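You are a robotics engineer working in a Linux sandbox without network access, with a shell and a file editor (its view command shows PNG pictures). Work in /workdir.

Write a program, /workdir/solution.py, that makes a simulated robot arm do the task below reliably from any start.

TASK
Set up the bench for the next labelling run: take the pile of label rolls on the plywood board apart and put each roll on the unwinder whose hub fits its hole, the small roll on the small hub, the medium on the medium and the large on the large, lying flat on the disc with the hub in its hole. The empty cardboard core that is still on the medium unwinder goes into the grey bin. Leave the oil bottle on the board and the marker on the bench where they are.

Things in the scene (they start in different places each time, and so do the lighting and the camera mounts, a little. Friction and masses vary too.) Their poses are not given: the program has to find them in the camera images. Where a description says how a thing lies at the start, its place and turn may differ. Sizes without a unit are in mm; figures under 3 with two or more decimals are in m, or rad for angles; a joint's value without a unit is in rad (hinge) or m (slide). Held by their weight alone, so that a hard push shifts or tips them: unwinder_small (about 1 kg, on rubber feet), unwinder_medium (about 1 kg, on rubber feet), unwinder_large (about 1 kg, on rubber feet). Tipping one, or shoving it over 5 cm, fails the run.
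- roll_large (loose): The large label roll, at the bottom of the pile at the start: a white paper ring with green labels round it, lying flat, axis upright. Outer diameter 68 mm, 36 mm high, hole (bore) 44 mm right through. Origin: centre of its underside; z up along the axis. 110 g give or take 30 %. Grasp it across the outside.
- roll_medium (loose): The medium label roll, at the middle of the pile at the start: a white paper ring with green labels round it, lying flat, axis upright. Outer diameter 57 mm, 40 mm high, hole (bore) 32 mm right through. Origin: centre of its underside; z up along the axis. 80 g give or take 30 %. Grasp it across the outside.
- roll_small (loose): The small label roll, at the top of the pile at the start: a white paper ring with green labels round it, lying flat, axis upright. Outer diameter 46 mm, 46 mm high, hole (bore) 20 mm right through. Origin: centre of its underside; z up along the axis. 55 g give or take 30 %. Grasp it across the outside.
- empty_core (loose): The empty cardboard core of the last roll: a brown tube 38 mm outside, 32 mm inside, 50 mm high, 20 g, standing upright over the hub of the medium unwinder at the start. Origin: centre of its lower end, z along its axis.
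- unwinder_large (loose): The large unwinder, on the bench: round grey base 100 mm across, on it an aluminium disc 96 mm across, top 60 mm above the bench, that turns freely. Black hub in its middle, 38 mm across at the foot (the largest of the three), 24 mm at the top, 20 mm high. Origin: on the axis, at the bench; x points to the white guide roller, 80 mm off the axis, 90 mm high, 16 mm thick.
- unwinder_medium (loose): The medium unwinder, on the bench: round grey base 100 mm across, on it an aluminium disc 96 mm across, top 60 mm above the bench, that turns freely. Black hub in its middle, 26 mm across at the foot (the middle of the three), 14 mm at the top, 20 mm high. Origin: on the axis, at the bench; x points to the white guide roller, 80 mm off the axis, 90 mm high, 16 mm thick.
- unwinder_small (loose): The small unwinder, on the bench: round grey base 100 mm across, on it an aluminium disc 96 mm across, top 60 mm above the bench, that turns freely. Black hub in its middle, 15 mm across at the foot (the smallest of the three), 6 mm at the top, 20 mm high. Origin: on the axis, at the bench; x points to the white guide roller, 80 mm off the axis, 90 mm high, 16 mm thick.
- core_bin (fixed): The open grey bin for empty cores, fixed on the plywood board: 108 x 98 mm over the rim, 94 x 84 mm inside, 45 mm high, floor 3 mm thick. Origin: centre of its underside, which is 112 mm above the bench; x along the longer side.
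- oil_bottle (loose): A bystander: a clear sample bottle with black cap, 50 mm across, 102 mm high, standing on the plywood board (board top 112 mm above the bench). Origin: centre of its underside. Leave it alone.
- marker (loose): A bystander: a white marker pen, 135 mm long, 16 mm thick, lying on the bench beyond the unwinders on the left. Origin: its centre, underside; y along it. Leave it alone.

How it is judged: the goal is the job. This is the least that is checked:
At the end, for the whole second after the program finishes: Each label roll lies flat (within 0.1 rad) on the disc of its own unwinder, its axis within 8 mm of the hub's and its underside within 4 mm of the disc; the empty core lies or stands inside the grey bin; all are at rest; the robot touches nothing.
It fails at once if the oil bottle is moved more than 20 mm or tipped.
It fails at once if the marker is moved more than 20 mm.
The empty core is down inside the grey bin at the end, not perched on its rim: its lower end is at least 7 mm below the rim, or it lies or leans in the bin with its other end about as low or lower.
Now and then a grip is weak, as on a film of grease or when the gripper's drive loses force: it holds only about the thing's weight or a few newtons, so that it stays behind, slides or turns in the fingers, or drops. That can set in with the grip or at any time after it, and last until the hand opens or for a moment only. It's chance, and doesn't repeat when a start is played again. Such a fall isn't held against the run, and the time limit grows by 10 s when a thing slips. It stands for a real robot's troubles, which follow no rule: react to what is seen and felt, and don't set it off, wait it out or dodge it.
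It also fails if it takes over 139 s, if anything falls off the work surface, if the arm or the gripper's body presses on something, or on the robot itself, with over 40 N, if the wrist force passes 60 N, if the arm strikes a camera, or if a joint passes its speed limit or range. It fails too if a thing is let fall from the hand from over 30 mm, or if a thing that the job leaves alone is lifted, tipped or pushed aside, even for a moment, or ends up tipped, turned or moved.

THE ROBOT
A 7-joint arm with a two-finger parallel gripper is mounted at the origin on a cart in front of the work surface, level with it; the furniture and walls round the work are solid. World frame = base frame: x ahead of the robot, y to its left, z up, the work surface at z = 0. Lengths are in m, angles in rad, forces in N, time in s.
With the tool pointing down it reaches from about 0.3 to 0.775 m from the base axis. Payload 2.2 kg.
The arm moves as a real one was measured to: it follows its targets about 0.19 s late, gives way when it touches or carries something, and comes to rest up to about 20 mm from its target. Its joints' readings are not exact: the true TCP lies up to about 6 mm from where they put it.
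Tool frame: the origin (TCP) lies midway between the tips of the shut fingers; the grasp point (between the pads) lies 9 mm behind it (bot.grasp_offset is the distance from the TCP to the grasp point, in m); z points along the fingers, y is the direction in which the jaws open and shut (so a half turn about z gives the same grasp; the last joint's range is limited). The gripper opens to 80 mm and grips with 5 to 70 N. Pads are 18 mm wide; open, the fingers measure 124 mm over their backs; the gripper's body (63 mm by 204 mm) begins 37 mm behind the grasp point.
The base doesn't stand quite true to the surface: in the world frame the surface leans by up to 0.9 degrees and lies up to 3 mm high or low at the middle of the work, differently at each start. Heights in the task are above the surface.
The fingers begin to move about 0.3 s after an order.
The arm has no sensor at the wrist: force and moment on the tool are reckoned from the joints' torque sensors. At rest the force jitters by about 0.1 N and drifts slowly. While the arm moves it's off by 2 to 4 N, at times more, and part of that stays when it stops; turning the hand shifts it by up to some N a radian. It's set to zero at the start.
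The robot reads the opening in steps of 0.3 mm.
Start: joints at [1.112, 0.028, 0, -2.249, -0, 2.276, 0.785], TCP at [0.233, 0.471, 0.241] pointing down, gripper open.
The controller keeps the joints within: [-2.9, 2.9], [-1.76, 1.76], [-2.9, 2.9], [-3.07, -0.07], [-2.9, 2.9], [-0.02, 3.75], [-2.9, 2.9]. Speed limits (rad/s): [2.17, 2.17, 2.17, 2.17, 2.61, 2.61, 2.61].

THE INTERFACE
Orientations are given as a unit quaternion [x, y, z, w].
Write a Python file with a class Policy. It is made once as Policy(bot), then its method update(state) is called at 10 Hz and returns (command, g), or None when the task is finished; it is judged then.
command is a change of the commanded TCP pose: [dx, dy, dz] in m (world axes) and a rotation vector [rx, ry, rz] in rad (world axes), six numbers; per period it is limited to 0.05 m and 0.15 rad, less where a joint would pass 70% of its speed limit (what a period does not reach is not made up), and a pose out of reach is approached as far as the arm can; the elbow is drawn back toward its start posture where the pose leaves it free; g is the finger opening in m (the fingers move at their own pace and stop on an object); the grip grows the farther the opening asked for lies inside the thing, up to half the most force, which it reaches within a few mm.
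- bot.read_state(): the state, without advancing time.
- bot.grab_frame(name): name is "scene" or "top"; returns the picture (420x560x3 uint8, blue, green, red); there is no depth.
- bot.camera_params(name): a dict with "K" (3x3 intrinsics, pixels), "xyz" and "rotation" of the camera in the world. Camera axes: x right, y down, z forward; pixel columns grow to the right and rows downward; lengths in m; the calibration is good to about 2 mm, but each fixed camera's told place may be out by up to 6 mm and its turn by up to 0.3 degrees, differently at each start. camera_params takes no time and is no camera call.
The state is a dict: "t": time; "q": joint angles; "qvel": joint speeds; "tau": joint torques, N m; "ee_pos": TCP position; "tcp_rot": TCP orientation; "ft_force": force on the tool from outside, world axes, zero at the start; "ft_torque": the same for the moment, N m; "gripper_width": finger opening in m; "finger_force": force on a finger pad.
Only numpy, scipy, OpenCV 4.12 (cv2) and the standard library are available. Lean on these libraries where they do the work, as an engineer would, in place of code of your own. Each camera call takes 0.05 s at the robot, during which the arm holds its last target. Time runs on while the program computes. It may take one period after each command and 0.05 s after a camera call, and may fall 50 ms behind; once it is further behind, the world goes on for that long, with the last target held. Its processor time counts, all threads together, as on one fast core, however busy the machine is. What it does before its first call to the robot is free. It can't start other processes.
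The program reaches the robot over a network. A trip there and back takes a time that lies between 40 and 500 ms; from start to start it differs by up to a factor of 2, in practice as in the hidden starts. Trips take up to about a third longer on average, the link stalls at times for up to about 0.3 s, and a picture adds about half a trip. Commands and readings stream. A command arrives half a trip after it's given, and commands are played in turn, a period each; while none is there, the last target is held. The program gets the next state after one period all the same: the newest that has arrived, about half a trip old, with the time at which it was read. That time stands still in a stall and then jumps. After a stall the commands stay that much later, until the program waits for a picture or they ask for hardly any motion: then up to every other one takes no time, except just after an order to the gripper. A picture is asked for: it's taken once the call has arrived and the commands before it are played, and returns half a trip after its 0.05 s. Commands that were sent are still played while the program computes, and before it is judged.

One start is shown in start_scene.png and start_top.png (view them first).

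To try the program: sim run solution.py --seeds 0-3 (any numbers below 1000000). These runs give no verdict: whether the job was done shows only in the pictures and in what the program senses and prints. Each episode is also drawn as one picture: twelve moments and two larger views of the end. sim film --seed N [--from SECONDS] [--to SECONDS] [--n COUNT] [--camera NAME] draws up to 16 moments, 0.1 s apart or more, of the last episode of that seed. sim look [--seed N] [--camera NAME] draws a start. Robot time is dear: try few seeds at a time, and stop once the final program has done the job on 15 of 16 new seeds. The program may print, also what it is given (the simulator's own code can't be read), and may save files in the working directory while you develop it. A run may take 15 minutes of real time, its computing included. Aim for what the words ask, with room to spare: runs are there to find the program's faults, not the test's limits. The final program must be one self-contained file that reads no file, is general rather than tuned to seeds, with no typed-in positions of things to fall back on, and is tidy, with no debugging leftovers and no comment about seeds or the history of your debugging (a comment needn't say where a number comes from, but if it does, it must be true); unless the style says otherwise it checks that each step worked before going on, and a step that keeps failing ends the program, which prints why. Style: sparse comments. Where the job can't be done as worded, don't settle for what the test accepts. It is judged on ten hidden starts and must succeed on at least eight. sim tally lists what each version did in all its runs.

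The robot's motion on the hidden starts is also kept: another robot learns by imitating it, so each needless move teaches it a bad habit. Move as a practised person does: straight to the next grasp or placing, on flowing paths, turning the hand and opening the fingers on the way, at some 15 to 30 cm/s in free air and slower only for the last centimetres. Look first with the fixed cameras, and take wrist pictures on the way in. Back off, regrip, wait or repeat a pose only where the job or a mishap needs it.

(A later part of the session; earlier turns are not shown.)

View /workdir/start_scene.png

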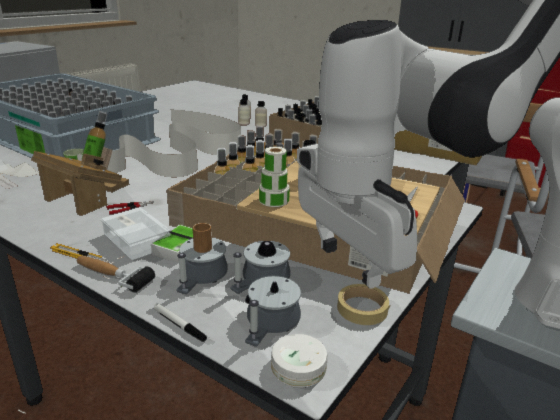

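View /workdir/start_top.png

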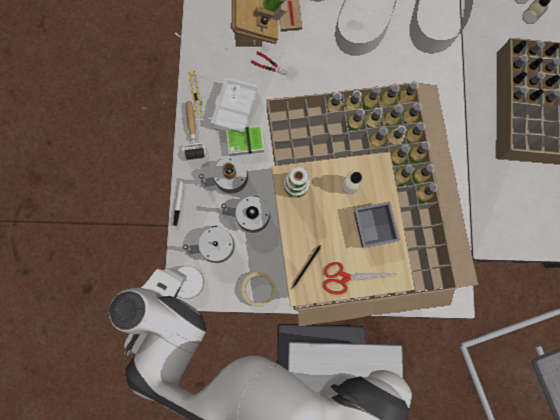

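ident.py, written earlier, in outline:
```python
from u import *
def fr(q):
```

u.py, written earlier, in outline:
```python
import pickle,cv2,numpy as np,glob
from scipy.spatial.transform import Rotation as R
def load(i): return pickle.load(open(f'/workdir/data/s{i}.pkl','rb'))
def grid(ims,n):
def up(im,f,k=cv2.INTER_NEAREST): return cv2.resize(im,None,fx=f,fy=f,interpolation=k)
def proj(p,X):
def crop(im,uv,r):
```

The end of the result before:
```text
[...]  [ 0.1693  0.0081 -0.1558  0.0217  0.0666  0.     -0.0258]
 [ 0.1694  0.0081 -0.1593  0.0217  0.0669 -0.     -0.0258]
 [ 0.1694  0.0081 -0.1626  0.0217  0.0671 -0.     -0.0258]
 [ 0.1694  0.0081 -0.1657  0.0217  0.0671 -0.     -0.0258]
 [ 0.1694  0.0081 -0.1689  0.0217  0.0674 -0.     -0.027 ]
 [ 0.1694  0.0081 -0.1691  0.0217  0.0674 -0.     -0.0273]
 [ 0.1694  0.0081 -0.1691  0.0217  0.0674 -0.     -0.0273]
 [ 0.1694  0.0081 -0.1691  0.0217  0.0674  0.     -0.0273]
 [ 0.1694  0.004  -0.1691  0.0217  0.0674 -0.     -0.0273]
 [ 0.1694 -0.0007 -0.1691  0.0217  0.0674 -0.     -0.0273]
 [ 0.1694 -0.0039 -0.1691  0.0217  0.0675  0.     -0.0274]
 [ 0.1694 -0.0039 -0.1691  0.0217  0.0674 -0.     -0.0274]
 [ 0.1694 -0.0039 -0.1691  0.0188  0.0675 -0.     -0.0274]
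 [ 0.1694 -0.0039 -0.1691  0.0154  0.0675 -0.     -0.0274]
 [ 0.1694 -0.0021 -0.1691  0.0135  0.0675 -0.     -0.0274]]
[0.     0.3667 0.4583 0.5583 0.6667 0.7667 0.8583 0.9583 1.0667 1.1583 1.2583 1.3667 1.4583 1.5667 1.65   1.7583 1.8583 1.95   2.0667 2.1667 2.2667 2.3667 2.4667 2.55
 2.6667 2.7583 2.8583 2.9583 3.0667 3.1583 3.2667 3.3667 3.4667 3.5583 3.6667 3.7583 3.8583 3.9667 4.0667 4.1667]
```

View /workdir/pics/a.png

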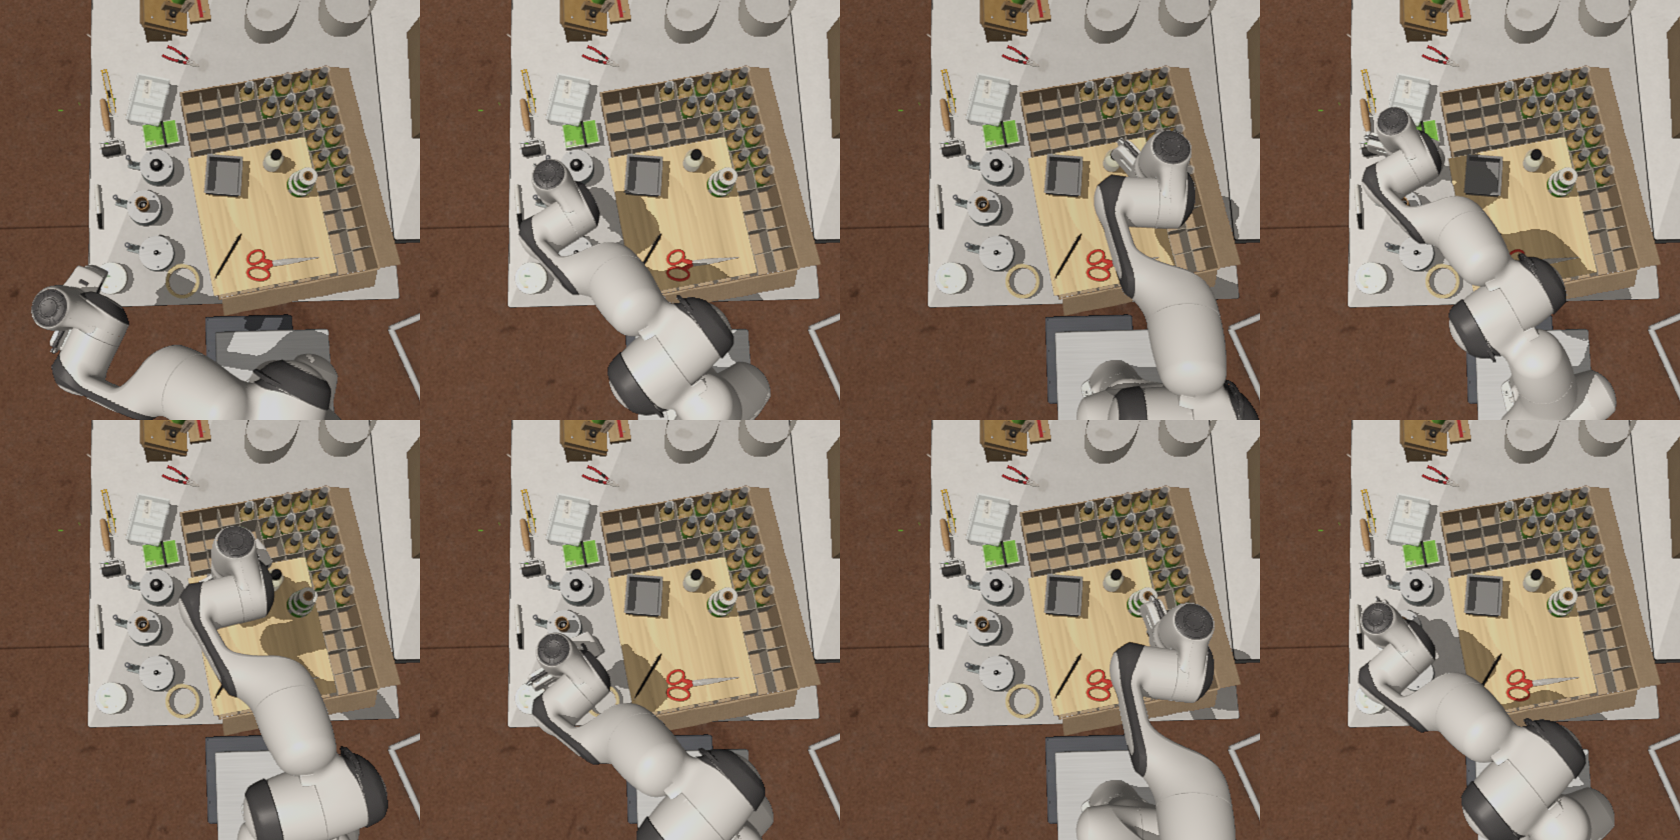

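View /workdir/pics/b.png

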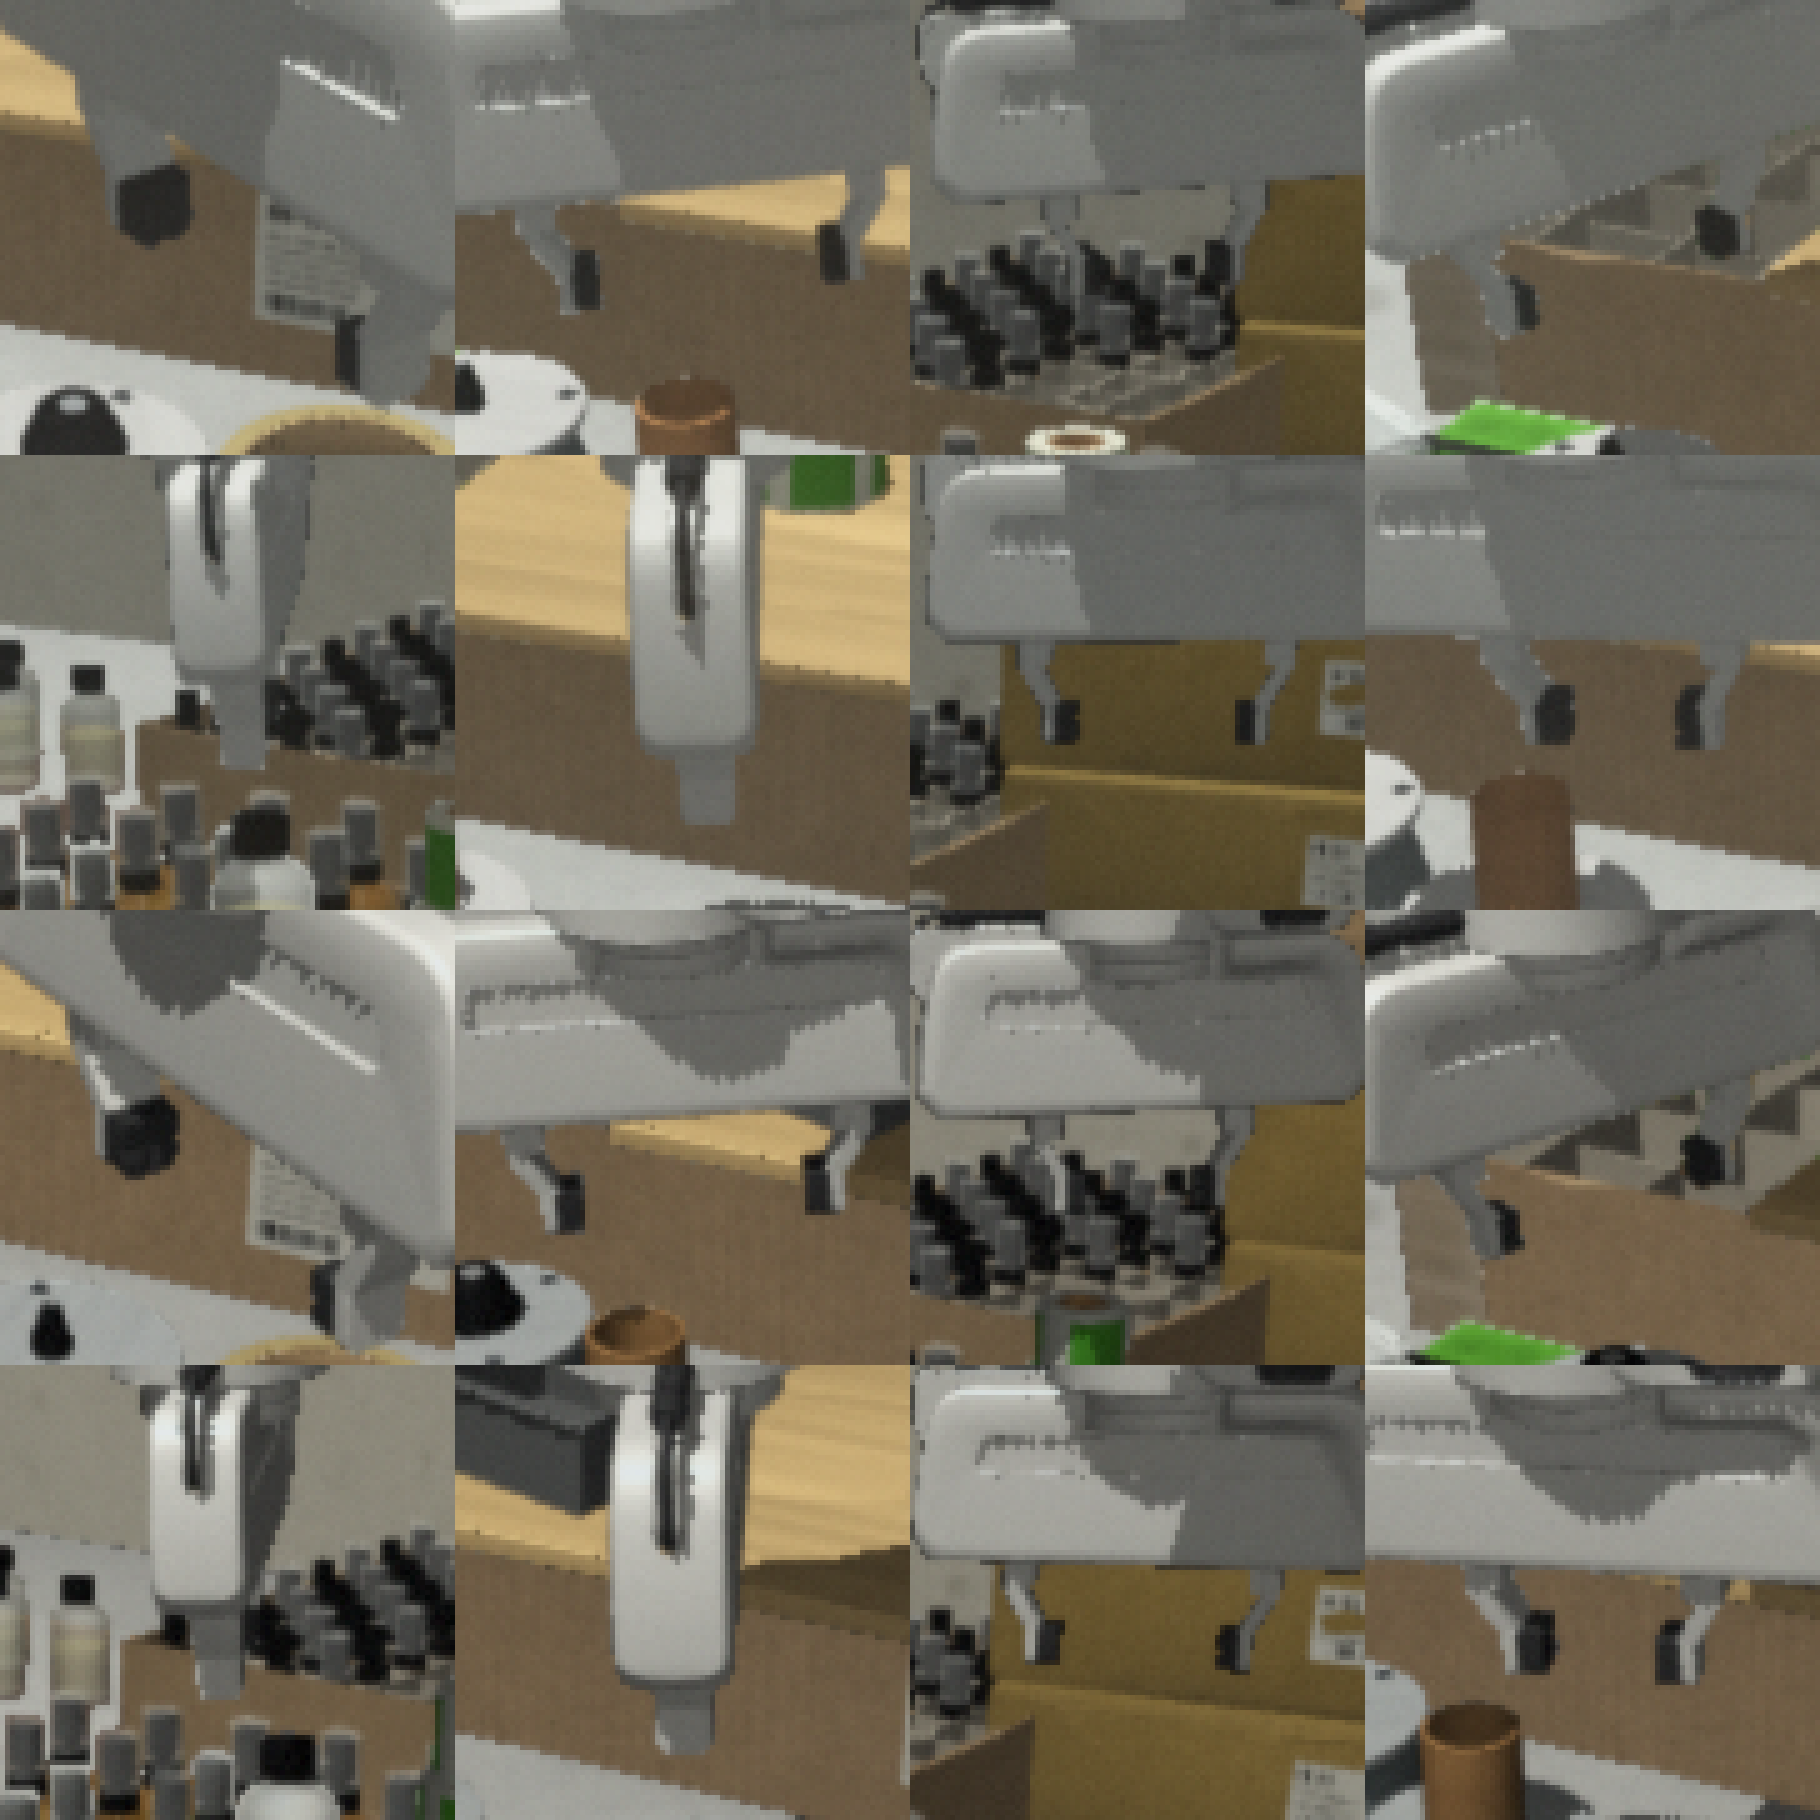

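```bash
cd /workdir; cat > ident2.py <<'E'
from ident import *
from scipy.optimize import least_squares
for sd in (0,1,2,3):
    L,P=pickle.load(open(f'data/p{sd}.pkl','rb'))
    t=np.array([l[3]['t'] for l in L]);q=np.array([l[3]['q'] for l in L]);v=np.array([l[3]['qvel'] for l in L])
    J=np.array([jac(l[3]['q'],l[3]['ee_pos']) for l in L])
    def E(i,k): return np.r_[L[k][0]-L[i][3]['ee_pos'],(R.from_quat(L[k][1])*R.from_quat(L[i][3]['tcp_rot']).inv()).as_rotvec()]
    W=np.array([1,1,1,.2,.2,.2])
    s=np.tanh(v/.01)
    I=[i for i in range(8,len(q)-180) if np.all(abs(np.diff(t[i-4:i+2])-.1)<.03) and np.sum(abs(v[i])>.008)>=6]
    a=np.gradient(v,axis=0)/.1
    A=np.vstack([np.c_[J[i]*s[i],J[i]*v[i],J[i]*a[i],np.eye(6),E(i,i-2)-E(i,i-3)]*W[:,None] for i in I]);b=np.hstack([E(i,i-2)*W for i in I])
    x=least_squares(lambda x:A@x-b,np.zeros(A.shape[1]),jac=lambda x:A.copy(),loss='soft_l1',f_scale=.0005).x
    print(len(I),x[:7],x[7:14],x[14:21],x[21:],np.median(abs(A@x-b).reshape(-1,6),0),sep='\n')
E
python3 ident2.py
cat > part_vision.py <<'E'
"""Put three label rolls on their unwinders and the empty core into the bin."""
from collections import deque
from dataclasses import dataclass

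import cv2
import numpy as np
from scipy.ndimage import gaussian_filter1d
from scipy.optimize import approx_fprime
from scipy.spatial.transform import Rotation

UP = np.array([0.0, 0.0, 1.0])
DISC_Z, BOARD_Z, HUB_HEIGHT = 0.060, 0.112, 0.020
BIN_HALF, BIN_HEIGHT, BIN_FLOOR = np.array([0.054, 0.049]), 0.045, 0.003
BOTTLE_RADIUS, BOTTLE_HEIGHT = 0.025, 0.102
HUB_RADII = {"small": (0.0075, 0.003), "medium": (0.013, 0.007), "large": (0.019, 0.012)}
# outer radius, bore radius, height
SIZES = {"core": (0.019, 0.016, 0.050), "small": (0.023, 0.010, 0.046),
         "medium": (0.0285, 0.016, 0.040), "large": (0.034, 0.022, 0.036)}

# Modified DH rows (a, d, sin alpha).
ARM = [(0, 0.333, 0), (0, 0, -1), (0, 0.316, 1), (0.0825, 0, 1),
       (-0.0825, 0.384, -1), (0, 0, 1), (0.088, 0, 1)]

# Looks of surfaces as (brightness, tint, green, red); NaN is "don't care".
NAN = np.nan
ANY = (NAN, NAN, NAN, NAN)
WHITE, GREY, BLACK = (1, 0, 0, 0), (0.5, 0, 0, 0), (0.15, NAN, 0, 0)
NEUTRAL, TINTED = (NAN, 0, 0, 0), (NAN, 1, 0, NAN)
BROWN, LABEL = (0.4, 1, 0, 0.8), (0.35, 0.8, 0.7, 0)


def ramp(x, low, high):
    return np.clip((x - low) / (high - low), 0, 1)


def unit(v):
    return v / max(np.linalg.norm(v), 1e-9)


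def link_frames(q):
    frame, frames = np.eye(4), []
    for (a, d, sa), angle in zip(ARM, q):
        ca, c, s = 1 - abs(sa), np.cos(angle), np.sin(angle)
        frame = frame @ np.array([[c, -s, 0, a], [s * ca, c * ca, -sa, -d * sa],
                                  [s * sa, c * sa, ca, d * ca], [0, 0, 0, 1]])
        frames.append(frame)
    return np.array(frames)


def jacobian(q, point):
    frames = link_frames(q)
    axes = frames[:, :3, 2]
    return np.vstack([np.cross(axes, point - frames[:, :3, 3]).T, axes.T])


def circle(centre, radius, axis=UP):
    u = unit(np.cross(axis, [0.6, 0.7, 0.39]))
    angles = np.linspace(0, 2 * np.pi, 32, endpoint=False)[:, None]
    return centre + radius * (np.cos(angles) * u + np.sin(angles) * np.cross(axis, u))


def cone(foot, foot_radius, top_radius, height, axis=UP):
    return np.vstack([circle(foot, foot_radius, axis),
                      circle(foot + height * axis, top_radius, axis)])


def box(xs, ys, zs):
    return np.array([(x, y, z) for x in xs for y in ys for z in zs])


# A model is a list of (corners of a convex part, look), painted in order.

def hub_model(foot, name):
    wide, narrow = HUB_RADII[name]
    model = [(circle(foot, 0.036), WHITE), (cone(foot, wide, narrow, HUB_HEIGHT), BLACK)]
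    return model + [(circle(foot + HUB_HEIGHT * UP, 0.7 * narrow), NEUTRAL)]


def unwinder_model(foot, name):
    model = [(cone(foot - DISC_Z * UP, 0.05, 0.046, DISC_Z), (0.35, 0, 0, 0)),
             (circle(foot, 0.048), WHITE)]
    if name != "medium":
        return model + hub_model(foot, name)
    radius, bore, height = SIZES["core"]
    return model + [(cone(foot, radius, radius, height), BROWN),
                    (circle(foot + height * UP, bore), ANY)]


def pile_model(foot):
    model = [(circle(foot, 0.044), TINTED)]
    for name in ("large", "medium", "small"):
        radius, bore, height = SIZES[name]
        model += [(cone(foot, radius, radius, height), LABEL),
                  (circle(foot + height * UP, radius), WHITE)]
        foot = foot + height * UP
    return model + [(circle(foot, bore + 0.002), BROWN)]


def face_model(top, name):
    radius, bore, _ = SIZES[name]
    return [(circle(top, radius - 0.001), NEUTRAL), (circle(top, bore + 0.0025), TINTED)]


def bottle_model(foot):
    return [(circle(foot, 0.034), TINTED),
            (cone(foot, BOTTLE_RADIUS, BOTTLE_RADIUS, 0.07), (0.85, 0.2, 0, 0)),
            (cone(foot + 0.084 * UP, 0.014, 0.014, 0.018), BLACK)]


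def bin_model(foot, yaw):
    turn = Rotation.from_euler("z", yaw)
    return [(foot + turn.apply(box((-x, x), (-y, y), (0.02, BIN_HEIGHT))), look)
            for (x, y), look in ((BIN_HALF + 0.012, TINTED), (BIN_HALF, (0.6, 0, 0, 0)))]


class Camera:
    def __init__(self, matrix, position, rotation):
        self.matrix, self.position, self.rotation = matrix, position, rotation

    def moved(self, error):
        return Camera(self.matrix, self.position + error[:3],
                      cv2.Rodrigues(error[3:])[0] @ self.rotation)

    def project(self, points):
        image = (points - self.position) @ self.rotation @ self.matrix.T
        return image[..., :2] / image[..., 2:]

    def at_height(self, pixel, z):
        ray = self.rotation @ np.linalg.solve(self.matrix, [*pixel, 1.0])
        return self.position + ray * (z - self.position[2]) / ray[2]


class Picture:
    """A frame turned into look channels, in which painted models are sought."""

    def __init__(self, name, frame, camera):
        self.name, self.camera = name, camera
        sample = frame[::4, ::4].reshape(-1, 3)
        darkest = sample.min(axis=1)
        white = np.median(sample[darkest >= np.percentile(darkest, 85)], axis=0)
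        b, g, r = cv2.split(frame.astype(np.float32) / white.astype(np.float32))
        high, low = cv2.max(cv2.max(b, g), r), cv2.min(cv2.min(b, g), r)
        level = high + 0.08
        self.looks = cv2.merge([np.minimum((b + g + r) / 3, 1.1),
                                ramp((high - low) / level, 0.06, 0.27),
                                ramp((g - cv2.max(r, b)) / level, 0.04, 0.22),
                                ramp((r - g) / level, 0.08, 0.28)])

    def paint(self, model, fine=6):
        outlines = [self.camera.project(corners) for corners, _ in model]
        corner = np.floor(np.vstack(outlines).min(axis=0)).astype(int)
        size = np.ceil(np.vstack(outlines).max(axis=0)).astype(int) - corner + 1
        labels = np.zeros(size[::-1] * fine, np.uint8)
        for label, outline in enumerate(outlines, 1):
            points = np.rint(((outline - corner + 0.5) * fine - 0.5) * 16).astype(np.int32)
            cv2.fillConvexPoly(labels, cv2.convexHull(points), label, shift=4)
        looks = np.array([ANY] + [look for _, look in model], np.float32)
        value, weight = (cv2.resize(table[labels], tuple(size), interpolation=cv2.INTER_AREA)
                         for table in (np.nan_to_num(looks), np.isfinite(looks).astype(np.float32)))
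        return corner, value / np.maximum(weight, 1e-6), weight

    def scores(self, model, reach, strict=0.0):
        """Weighted correlation for every shift within reach; strict also compares mean looks."""
        corner, template, weight = self.paint(model)
        size = np.array(template.shape[1::-1]) + 2 * reach
        shift = np.float32([[1, 0, reach - corner[0]], [0, 1, reach - corner[1]]])
        window = cv2.warpAffine(self.looks, shift, tuple(size), flags=cv2.INTER_NEAREST)
        both, seen, painted = 0.0, 1e-3, 1e-3
        for image, t, w in zip(*map(cv2.split, (window, template, weight))):
            total = w.sum()
            if total > 0:
                mean = (t * w).sum() / total
                level = cv2.matchTemplate(image, w, cv2.TM_CCORR) / total
                both += cv2.matchTemplate(image, (t - mean) * w, cv2.TM_CCORR)
                seen += np.maximum(cv2.matchTemplate(image ** 2, w, cv2.TM_CCORR)
                                   - total * level ** 2, 1e-4 * total)
                seen += strict * total * (level - mean) ** 2
                painted += ((t - mean) ** 2 * w).sum()
        return both / np.sqrt(seen * painted)

    def match(self, model, anchor, reach, strict=0.0):
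        """Pixel at which the model's anchor point is seen, and the score."""
        scores = self.scores(model, reach + 1, strict)
        _, score, _, (x, y) = cv2.minMaxLoc(scores[1:-1, 1:-1])
        shift = np.array([x, y], float) - reach
        for i, (a, b, c) in enumerate((scores[y + 1, x:x + 3], scores[y:y + 3, x + 1])):
            shift[i] += np.clip(0.5 * (c - a) / max(2 * b - a - c, 1e-6), -1, 1)
        return self.camera.project(anchor) + shift, score

    def search(self, model_at, centre, reach, count=5):
        """The best (score, place) candidates at the height of centre, best first."""
        scores = self.scores(model_at(centre), reach, strict=1.0)
        found = []
        for _ in range(count):
            peak = cv2.minMaxLoc(scores)[3]
            cv2.circle(scores, peak, 10, -1, -1)
            place = self.camera.at_height(self.camera.project(centre) + peak - reach, centre[2])
            pixel, score = self.match(model_at(place), place, 10, strict=1.0)
            found.append((score, self.camera.at_height(pixel, centre[2])))
        return sorted(found, key=lambda candidate: -candidate[0])
E
cat > tv.py <<'E'
from u import *
from part_vision import *
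import time
cv2.setNumThreads(1)
def pic(d,n):
    p=d[n+'_p'];return Picture(n,d[n],Camera(p['K'],p['xyz'],R.from_quat(p['rotation']).as_matrix()))
if __name__=='__main__':
  for i in range(16):
    d=load(i);t0=time.process_time();T=pic(d,'top');S=pic(d,'scene');c=np.array([.5,.15,0]);print('seed',i)
    def sh(n,f,x=''): print('  %-7s %.2f %.2f'%(n,f[0][0],next((s for s,p in f if np.linalg.norm(p-f[0][1])>.03),0)),f[0][1][:2],x)
    for n in HUB_RADII:
        f=T.search(lambda p:unwinder_model(p,n),c+.06*UP,120);p=f[0][1]
        uv,s=S.match(hub_model(p,n) if n!='medium' else unwinder_model(p,n),p,12)
        sh(n,f,(uv-S.camera.project(p),round(s,2)))
    sh('pile',T.search(pile_model,c+.112*UP,120));sh('bottle',T.search(bottle_model,c+.112*UP,120))
    sh('bin',T.search(lambda p:bin_model(p,0),c+.112*UP,120));print(time.process_time()-t0)
E
python3 tv.py
```

```text
79
[ 0.0093  0.0102 -0.0017  0.0099  0.0052  0.0202  0.0133]
[0.0071 0.0934 0.0459 0.1043 0.125  0.0815 0.0522]
[-0.0044  0.0024  0.0021  0.0059 -0.0143  0.0047 -0.0083]
[-0.0028 -0.0001  0.0007  0.0093 -0.0006 -0.0066  1.5881]
[0.0016 0.002  0.0024 0.0011 0.0019 0.001 ]
98
[0.0024 0.0061 0.0008 0.004  0.0069 0.0155 0.015 ]
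[-0.021   0.0377 -0.0306  0.0586  0.0281  0.0457 -0.0157]
[-0.0032 -0.0019 -0.004   0.001  -0.0023 -0.0036 -0.0127]
[-0.0036  0.0003  0.0015  0.0088 -0.0004 -0.0055  1.833 ]
[0.001  0.0012 0.0016 0.0011 0.002  0.0008]
88
[ 0.0032  0.003  -0.002   0.0038  0.0066  0.0189  0.016 ]
[0.0053 0.0979 0.0086 0.1054 0.0467 0.0807 0.007 ]
[-0.0075 -0.0046 -0.0148  0.0038 -0.0102 -0.0023 -0.0148]
[-0.0019  0.0024  0.      0.0082 -0.     -0.0018  2.0689]
[0.0013 0.0023 0.0048 0.001  0.0017 0.0005]
100
[ 0.0034  0.005  -0.0007  0.0044  0.0058  0.0159  0.0127]
[-0.0476  0.022  -0.0407  0.0388  0.0103  0.0232 -0.0335]
[-0.0045 -0.0032 -0.0032 -0.0002 -0.0087 -0.0052 -0.0119]
[-0.0033  0.0007  0.0017  0.0087 -0.0006 -0.004   1.908 ]
[0.0012 0.0012 0.0015 0.0011 0.002  0.0005]
seed 0
  small   0.89 0.49 [0.636  0.3263] (array([ 4.7354, -0.3096]), 0.95)
  medium  0.82 0.45 [0.5051 0.3486] (array([ 5.8257, -0.9364]), 0.95)
  large   0.91 0.57 [0.3679 0.333 ] (array([ 5.5746, -0.9873]), 0.96)
  pile    0.74 0.62 [0.5053 0.0212] 
  bottle  0.87 0.52 [0.6256 0.0131] 
  bin     0.64 0.37 [ 0.4889 -0.0876] 
0.2933103349999999
seed 1
  small   0.91 0.41 [0.5101 0.356 ] (array([-0.4562, -1.071 ]), 0.94)
  medium  0.86 0.43 [0.6273 0.2997] (array([-0.3625,  0.1941]), 0.85)
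  large   0.92 0.49 [0.3786 0.3555] (array([-1.1391, -2.0989]), 0.96)
  pile    0.79 0.60 [ 0.4636 -0.0655] 
  bottle  0.83 0.48 [0.5905 0.0679] 
  bin     0.78 0.00 [0.4637 0.097 ] 
0.2895936619999999
seed 2
  small   0.89 0.39 [0.3803 0.3213] (array([2.6366, 4.4853]), 0.94)
  medium  0.78 0.47 [0.5149 0.3549] (array([2.3938, 4.0101]), 0.9)
  large   0.93 0.52 [0.6344 0.3169] (array([2.2851, 3.9181]), 0.96)
  pile    0.71 0.56 [ 0.5459 -0.0792] 
  bottle  0.83 0.51 [ 0.6126 -0.0081] 
  bin     0.80 0.38 [0.5751 0.1272] 
0.2798875270000001
seed 3
  small   0.83 0.38 [0.5087 0.3385] (array([-2.7456,  1.0924]), 0.96)
  medium  0.79 0.43 [0.6323 0.2901] (array([-2.3372,  0.0727]), 0.87)
  large   0.84 0.60 [0.3842 0.3013] (array([-2.7478,  2.1914]), 0.97)
  pile    0.76 0.58 [0.559  0.1295] 
  bottle  0.81 0.46 [ 0.6113 -0.0072] 
  bin     0.62 0.00 [0.4719 0.0021] 
0.27886667399999987
seed 4
  small   0.88 0.58 [0.3808 0.3423] (array([-1.3667, -4.0306]), 0.96)
  medium  0.85 0.47 [0.5033 0.3349] (array([-1.5564, -3.4095]), 0.92)
  large   0.95 0.57 [0.6288 0.3123] (array([-2.2335, -2.0927]), 0.98)
  pile    0.78 0.63 [0.4822 0.123 ] 
  bottle  0.79 0.49 [0.6043 0.0457] 
  bin     0.73 0.00 [ 0.5114 -0.0885] 
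0.2731829099999996
seed 5
  small   0.89 0.45 [0.6068 0.3841] (array([-2.5853, -1.7331]), 0.94)
  medium  0.77 0.45 [0.385  0.3421] (array([-2.3272, -2.8959]), 0.94)
  large   0.90 0.56 [0.5047 0.2767] (array([-2.6125, -1.3901]), 0.95)
  pile    0.72 0.31 [ 0.4238 -0.0521] 
  bottle  0.78 0.48 [ 0.626  -0.0307] 
  bin     0.84 0.00 [0.4642 0.0993] 
0.269127938
seed 6
  small   0.92 0.56 [0.634  0.2938] (array([-2.4606, -1.8744]), 0.94)
  medium  0.79 0.45 [0.4087 0.2572] (array([-2.2004, -2.8029]), 0.94)
  large   0.94 0.64 [0.5159 0.3469] (array([-2.3919, -2.5243]), 0.95)
  pile    0.80 0.56 [0.4764 0.0981] 
  bottle  0.82 0.49 [ 0.6313 -0.0082] 
  bin     0.64 0.37 [ 0.514  -0.0878] 
0.26552448400000017
seed 7
  small   0.90 0.34 [0.6361 0.3095] (array([2.8582, 0.3899]), 0.97)
  medium  0.79 0.46 [0.5158 0.353 ] (array([3.4771, 0.4253]), 0.86)
  large   0.92 0.63 [0.3851 0.345 ] (array([2.9354, 1.3149]), 0.97)
  pile    0.79 0.61 [0.4767 0.0756] 
  bottle  0.79 0.49 [ 0.63   -0.0561] 
  bin     0.71 0.00 [ 0.4663 -0.0709] 
0.26897066700000005
seed 8
  small   0.87 0.52 [0.6257 0.2966] (array([-2.1336, -1.6654]), 0.95)
  medium  0.82 0.52 [0.3887 0.3333] (array([-2.4129, -2.361 ]), 0.94)
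  large   0.92 0.53 [0.5044 0.3575] (array([-2.1007, -1.9562]), 0.97)
  pile    0.77 0.59 [0.5253 0.0346] 
  bottle  0.79 0.47 [ 0.5992 -0.0391] 
  bin     0.80 0.34 [ 0.4433 -0.0742] 
0.27236996999999974
seed 9
  small   0.94 0.46 [0.6343 0.3038] (array([3.7219, 2.5866]), 0.95)
  medium  0.86 0.46 [0.5171 0.3689] (array([4.9795, 2.4794]), 0.93)
  large   0.95 0.59 [0.3947 0.3173] (array([5.3454, 1.9957]), 0.97)
  pile    0.78 0.28 [0.531  0.1072] 
  bottle  0.84 0.47 [0.6234 0.0023] 
  bin     0.70 0.00 [ 0.4975 -0.0209] 
0.2676339959999998
seed 10
  small   0.86 0.45 [0.6135 0.3   ] (array([ 0.8619, -2.8953]), 0.52)
  medium  0.78 0.43 [0.5397 0.4022] (array([ 1.1837, -1.8228]), 0.91)
  large   0.83 0.57 [0.4619 0.2714] (array([ 0.9926, -1.5762]), 0.97)
  pile    0.78 0.59 [ 0.4712 -0.0916] 
  bottle  0.85 0.50 [0.6044 0.1018] 
  bin     0.77 0.37 [ 0.5725 -0.0044] 
0.26798754700000016
seed 11
  small   0.89 0.47 [0.368  0.3239] (array([-2.6023,  0.95  ]), 0.92)
  medium  0.82 0.49 [0.6118 0.2991] (array([-2.4259,  0.9308]), 0.84)
  large   0.94 0.48 [0.4932 0.3644] (array([-2.2755,  0.907 ]), 0.92)
  pile    0.69 0.32 [ 0.4081 -0.0922] 
  bottle  0.83 0.50 [ 0.5944 -0.0483] 
  bin     0.65 0.38 [0.5245 0.0633] 
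0.2681145859999994
seed 12
  small   0.89 0.42 [0.6352 0.3286] (array([ 2.5354, -2.1092]), 0.94)
  medium  0.79 0.44 [0.5061 0.3285] (array([ 2.7184, -1.8947]), 0.92)
  large   0.91 0.59 [0.3787 0.3526] (array([ 2.5825, -1.1225]), 0.95)
  pile    0.74 0.31 [0.4859 0.115 ] 
  bottle  0.80 0.49 [0.5751 0.0707] 
  bin     0.82 0.00 [ 0.4663 -0.0557] 
0.27237358999999994
seed 13
  small   0.85 0.45 [0.6397 0.3313] (array([ 3.8442, -0.3894]), 0.95)
  medium  0.72 0.42 [0.5112 0.3534] (array([ 4.6637, -1.052 ]), 0.94)
  large   0.85 0.63 [0.3916 0.3449] (array([ 4.7571, -0.9881]), 0.97)
  pile    0.77 0.58 [ 0.469  -0.0073] 
  bottle  0.87 0.43 [ 0.6446 -0.0705] 
  bin     0.76 0.37 [0.569 0.142] 
0.27449119899999985
seed 14
  small   0.86 0.41 [0.5088 0.2701] (array([-0.1136, -0.4166]), 0.95)
  medium  0.84 0.44 [0.6173 0.3344] (array([ 0.5757, -0.7877]), 0.88)
  large   0.88 0.48 [0.3829 0.3253] (array([-0.7628, -0.2023]), 0.97)
  pile    0.74 0.56 [ 0.4983 -0.077 ] 
  bottle  0.84 0.49 [ 0.6113 -0.039 ] 
  bin     0.69 0.40 [0.4926 0.0412] 
0.27064364800000007
seed 15
  small   0.87 0.51 [0.3832 0.3445] (array([3.7459, 1.0367]), 0.96)
  medium  0.75 0.43 [0.5842 0.4214] (array([ 3.9346, -0.0285]), 0.92)
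  large   0.90 0.52 [0.5053 0.2843] (array([3.7072, 1.3062]), 0.96)
  pile    0.76 0.29 [0.5017 0.1126] 
  bottle  0.77 0.46 [ 0.5986 -0.0488] 
  bin     0.75 0.36 [ 0.4524 -0.0535] 
0.2755433009999999
```

```bash
cd /workdir; cat > geo.py <<'E'
from tv import *
from scipy.optimize import minimize,least_squares
def cap_model(st,g):
    F=link_frames(st['q'])[5]; c=F[:3,3]+F[:3,:3]@np.array(g[:3]); ax=F[:3,:3]@[np.sin(g[4]),np.cos(g[4]),0]
    return [(circle(c,g[3]+.0025,ax),(.8,NAN,NAN,NAN)),(circle(c,g[3],ax),(.3,NAN,NAN,NAN)),(circle(c,g[3]-.005,ax),ANY)],c
def pad_model(st,cam,g):
    r=R.from_quat(st['tcp_rot']);p=st['ee_pos'];h=st['gripper_width']/2
    M=[];B=[];near=np.sign(r.apply([0,1,0])@(cam.position-p));G=(.45,NAN,NAN,NAN)
    for s in (-near,near):
        f=lambda X:p+r.apply((X+[0,h,0])*[1,s,1])
        B.append((f(box((-g[0]-.003,g[0]+.003),(-.003,g[1]+.003),(-g[2]-.003,.003))),G))
        m=[(f(box((-g[0],g[0]),(g[1],g[1]+.005),(-.02,0))),G),(f(box((-g[0],g[0]),(0,g[1]),(-g[2],0))),(.15,NAN,NAN,NAN))]
        M+=m[::-1] if s==near else m
    return B+M,p
E_={i:[load(i)] for i in range(16)}
for i in range(4): E_[i]=pickle.load(open(f'data/p{i}.pkl','rb'))[1]
for i in E_:
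    for d in E_[i]: d['T']=pic(d,'top');d['S']=pic(d,'scene')
al=[d for i in E_ for d in E_[i]]
f=lambda x:-np.mean([d['T'].match(*cap_model(d['st'],[.088,.075,0,x[0]/100,x[1]]),14)[1] for d in al])
o=min((minimize(f,[r,t],method='Nelder-Mead',options=dict(maxfev=40)) for r in (3.4,3.8) for t in (-.4,.4)),key=lambda o:o.fun);print(o.x,o.fun)
gc=[.088,.075,0,o.x[0]/100,o.x[1]]
pa=[d for i in E_ for k,d in enumerate(E_[i]) if k in (0,1,3,6,7)]
f=lambda x:-np.mean([d['S'].match(*pad_model(d['st'],d['S'].camera,x/1000),9)[1] for d in pa])
o=minimize(f,[8.8,8,18],method='Nelder-Mead',options=dict(maxfev=60));print(o.x,o.fun);gp=o.x/1000
obs=[]
for i in E_:
    d=E_[i][0]
    for j,n in enumerate(('small','large')):
        p=d['T'].search(lambda p:unwinder_model(p,n),np.array([.5,.15,.06]),120)[0][1]
        for c in 'TS':
            uv,s=d[c].match(hub_model(p,n),p,10)
            if s>.8: obs.append((i,'hub',c,d,uv,(j,p)))
    for k,d in enumerate(E_[i]):
        m,a=cap_model(d['st'],gc);uv,s=d['T'].match(m,a,14);obs.append((i,'cap','T',d,uv,round(s,2)))
        if k in (0,1,3,6,7):
            m,a=pad_model(d['st'],d['S'].camera,gp);uv,s=d['S'].match(m,a,10);obs.append((i,'pad','S',d,uv,round(s,2)))
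        d['F']=link_frames(d['st']['q'])[5];d['Jc']=jacobian(d['st']['q'],cap_model(d['st'],gc)[1])[:3];d['Jp']=jacobian(d['st']['q'],d['st']['ee_pos'])[:3]
sig=np.r_[[.003]*3,[.0025]*3,[.003]*3,[.0025]*3,.002,.008,.008,[.0025]*7,[.05]*4];N=len(sig)
def res(x,show=False):
    X=x[3:].reshape(16,N)*sig;r=[]
    for i,kind,c,d,uv,e in obs:
        y=X[i];cam=d[c].camera.moved(y[:6] if c=='T' else y[6:12])
        if kind=='hub': P=e[1]+[*y[22+2*e[0]:24+2*e[0]],y[12]+y[13:15]@(e[1][:2]-[.5,.15])]
        elif kind=='cap': P=d['F'][:3,3]+d['F'][:3,:3]@(gc[:3]+x[:3]*.001)+d['Jc']@y[15:22]
        else: P=d['st']['ee_pos']+d['Jp']@y[15:22]
        r.append((cam.project(P)-uv)/.25)
        if show and i<5: print(i,kind,c,r[-1]*.25,e if kind!='hub' else '')
    return np.r_[np.ravel(r),x[3:]]
o=least_squares(res,np.zeros(3+16*N),loss='soft_l1',f_scale=2,max_nfev=10);res(o.x,True)
print(gc[:3]+o.x[:3]*.001,np.sqrt(np.diag(np.linalg.inv(o.jac.T@o.jac))[:3]));X=o.x[3:].reshape(16,N);print(X.mean(0).round(2),X.std(0).round(2),sep='\n')
print([e[5] for e in obs if e[0]>3 and e[1]!='hub'])
E
python3 geo.py
```

```text
[3.341  0.1974] -0.8348158259283412
[ 8.3666  8.4296 14.89  ] -0.8117724619805813
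0 hub T [ 0.0008 -0.6683] 
0 hub S [0.2818 0.5609] 
0 hub T [ 0.2278 -0.9699] 
0 hub S [0.2008 0.9759] 
0 cap T [0.1569 0.867 ] 0.87
0 pad S [-0.656   1.1878] 0.77
0 cap T [-0.1571  0.1736] 0.8
0 pad S [-0.2322 -0.9136] 0.79
0 cap T [ 0.0476 -0.3503] 0.81
0 cap T [-0.3858 -0.182 ] 0.92
0 pad S [ 0.0959 -0.9473] 0.91
0 cap T [-0.0592 -0.1649] 0.79
0 cap T [0.1472 0.3252] 0.91
0 cap T [ 0.1823 -0.2059] 0.87
0 pad S [ 0.4577 -1.3699] 0.85
0 cap T [-0.0967  0.3023] 0.87
0 pad S [-0.2427 -0.1317] 0.9
1 hub T [ 0.035  -0.3928] 
1 hub S [0.1616 0.3221] 
1 hub T [ 0.2123 -0.6507] 
1 hub S [0.1401 0.7932] 
1 cap T [-0.1283  1.1778] 0.85
1 pad S [0.3294 0.7454] 0.83
1 cap T [-0.094   0.3016] 0.82
1 pad S [-0.2688 -0.023 ] 0.81
1 cap T [ 0.3305 -0.6351] 0.88
1 cap T [-0.2256 -0.0627] 0.9
1 pad S [-0.4282 -0.1152] 0.89
1 cap T [-0.0961 -0.4606] 0.82
1 cap T [0.1512 0.6684] 0.92
1 cap T [ 0.5251 -0.3155] 0.9
1 pad S [ 0.7372 -1.1901] 0.75
1 cap T [-0.0924  0.5158] 0.9
1 pad S [-0.3947  0.7265] 0.83
2 hub T [ 0.1821 -0.9763] 
2 hub S [0.1832 0.9565] 
2 hub T [ 0.0902 -0.5294] 
2 hub S [0.1766 1.394 ] 
2 cap T [0.3648 0.5618] 0.82
2 pad S [-0.6113  0.7117] 0.8
2 cap T [0.0726 0.1929] 0.87
2 pad S [-0.0652  0.3378] 0.82
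2 cap T [-0.0714 -0.3421] 0.81
2 cap T [-0.0838  0.0104] 0.85
2 pad S [0.325  0.3424] 0.9
2 cap T [-0.0664 -0.3226] 0.72
2 cap T [0.2549 0.3405] 0.86
2 cap T [-0.0134 -0.3441] 0.85
2 pad S [ 0.2463 -0.2628] 0.75
2 cap T [0.1047 0.1733] 0.91
2 pad S [-0.1267  0.6564] 0.83
3 hub T [-0.1277 -1.0272] 
3 hub S [0.3536 0.2695] 
3 hub T [-0.7661 -0.7529] 
3 hub S [ 0.5891 -0.17  ] 
3 cap T [0.0014 0.3025] 0.81
3 pad S [-0.4986 -0.09  ] 0.84
3 cap T [ 0.1346 -0.0366] 0.88
3 pad S [-0.3966 -0.4448] 0.73
3 cap T [0.2576 0.2558] 0.85
3 cap T [ 0.1338 -0.401 ] 0.87
3 pad S [ 0.1432 -0.0742] 0.84
3 cap T [0.3297 0.0587] 0.81
3 cap T [0.0621 0.1583] 0.87
3 cap T [0.1679 0.285 ] 0.87
3 pad S [0.5763 0.5736] 0.74
3 cap T [0.0388 0.0818] 0.9
3 pad S [-0.4493  0.3722] 0.85
4 hub T [ 0.2662 -0.6451] 
4 hub S [0.1266 1.5469] 
4 hub T [-0.2295 -0.824 ] 
4 hub S [0.4563 0.1979] 
4 cap T [-0.0259  0.3061] 0.77
4 pad S [-2.7973 -0.4309] 0.75
[0.088  0.0747 0.0017] [0.7257 2.0784 0.5646]
[-0.19  0.05  0.06  0.02  0.11  0.06  0.43  0.16  0.17 -0.03 -0.15  0.22  0.1   0.01  0.08  0.03  0.21  0.04 -0.26  0.07 -0.1   0.    0.   -0.    0.    0.  ]
[0.45 0.39 0.15 0.36 0.45 0.09 0.5  0.32 0.55 0.35 0.34 0.34 0.16 0.04 0.12 0.17 0.21 0.16 0.19 0.04 0.08 0.   0.06 0.05 0.07 0.06]
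[0.77, 0.75, 0.76, 0.8, 0.79, 0.76, 0.8, 0.84, 0.82, 0.79, 0.78, 0.75, 0.76, 0.82, 0.89, 0.81, 0.76, 0.79, 0.76, 0.83, 0.74, 0.82, 0.72, 0.8]
```

```bash
cd /workdir; python3 - <<'E'
s=open('geo.py').read()
s=s.replace("o=least_squares(res,np.zeros(3+16*N),loss='soft_l1',f_scale=2,max_nfev=10)","Wt=np.ones(2*len(obs)+16*N);x=np.zeros(3+16*N)\nfor it in range(3):\n    o=least_squares(lambda x:res(x)*Wt,x,method='lm',ftol=1e-3);x=o.x;Wt[:2*len(obs)]=1/np.sqrt(1+(res(x)[:2*len(obs)]/2)**2)\npass")
s=s.replace("d['S']=pic(d,'scene')","d['S']=pic(d,'scene');d['P']=pic(d,'scene');d['P'].looks[...,0]=.6-.1/(d['P'].looks[...,0]+.1)")
s=s.replace("d['S'].match(*pad","d['P'].match(*pad").replace("d['S'].match(m,a,10)","d['P'].match(m,a,10)")
s=s.replace("if show and i<5: print(i,kind,c,r[-1]*.25,e if kind!='hub' else '')","if show: RS.setdefault(kind+c+str(int(d is E_[i][0])),[]).append(r[-1]*.25)").replace("obs=[]","obs=[];RS={}")
s+='''
for k in RS: print(k,np.mean(RS[k],0),np.std(RS[k],0),np.abs(RS[k]).max(0))
print('tcp err',np.array([E_[i][0]['Jp']@(X[i]*sig)[15:22] for i in range(4)]))
o=[]
for i,kind,c,d,uv,e in obs:
    if kind=='hub' or i not in (0,4,6,11): continue
    m,a=cap_model(d['st'],gc) if kind=='cap' else pad_model(d['st'],d[c].camera,gp)
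    im=up(crop(d[d[c].name],uv,31),6);sh=uv-d[c].camera.project(a)-np.round(uv)+31.5
    for P,l in m:
        if l[0] in(.15,.3): cv2.polylines(im,[cv2.convexHull(np.int32((d[c].camera.project(P)+sh)*6))],True,(0,255,0))
    o.append(im)
cv2.imwrite('pics/a.png',grid(o,5))
'''
open('geo.py','w').write(s)
E
python3 geo.py
```

View /workdir/pics/a.png

```text
[3.341  0.1974] -0.8348158259283412
[ 8.188   8.0921 14.6226] -0.89644162543118
[0.0909 0.0699 0.0043] [0.6079 1.8869 0.4773]
[ 0.16  0.01  0.13  0.04 -0.26  0.01  0.61  0.44  0.08 -0.12 -0.12  0.21  0.22 -0.    0.18  0.28  0.26  0.33 -0.66  0.1  -0.29  0.    0.03  0.    0.03  0.  ]
[0.65 0.51 0.33 0.53 0.56 0.44 0.7  0.54 0.62 0.7  0.47 0.48 0.5  0.64 0.34 0.28 0.2  0.24 0.44 0.14 0.34 0.   0.07 0.06 0.07 0.06]
[0.77, 0.88, 0.76, 0.9, 0.79, 0.87, 0.8, 0.9, 0.82, 0.9, 0.78, 0.89, 0.76, 0.89, 0.89, 0.89, 0.76, 0.89, 0.76, 0.91, 0.74, 0.9, 0.72, 0.91]
hubT1 [-0.006  -0.0207] [0.0734 0.0529] [0.2264 0.1199]
hubS1 [0.0143 0.0108] [0.0494 0.0648] [0.113  0.1655]
capT1 [-0.032  -0.0109] [0.0623 0.0574] [0.1769 0.1294]
padS1 [-0.0267 -0.0074] [0.0442 0.0713] [0.0947 0.253 ]
capT0 [0.0236 0.0212] [0.0844 0.0838] [0.2002 0.2075]
padS0 [-0.0162 -0.0079] [0.1086 0.2053] [0.1997 0.4913]
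tcp err [[-0.0008 -0.0021 -0.0024]
 [-0.0015 -0.0014 -0.0019]
 [-0.0016 -0.0009 -0.0015]
 [-0.0018 -0.0008 -0.0018]]
```

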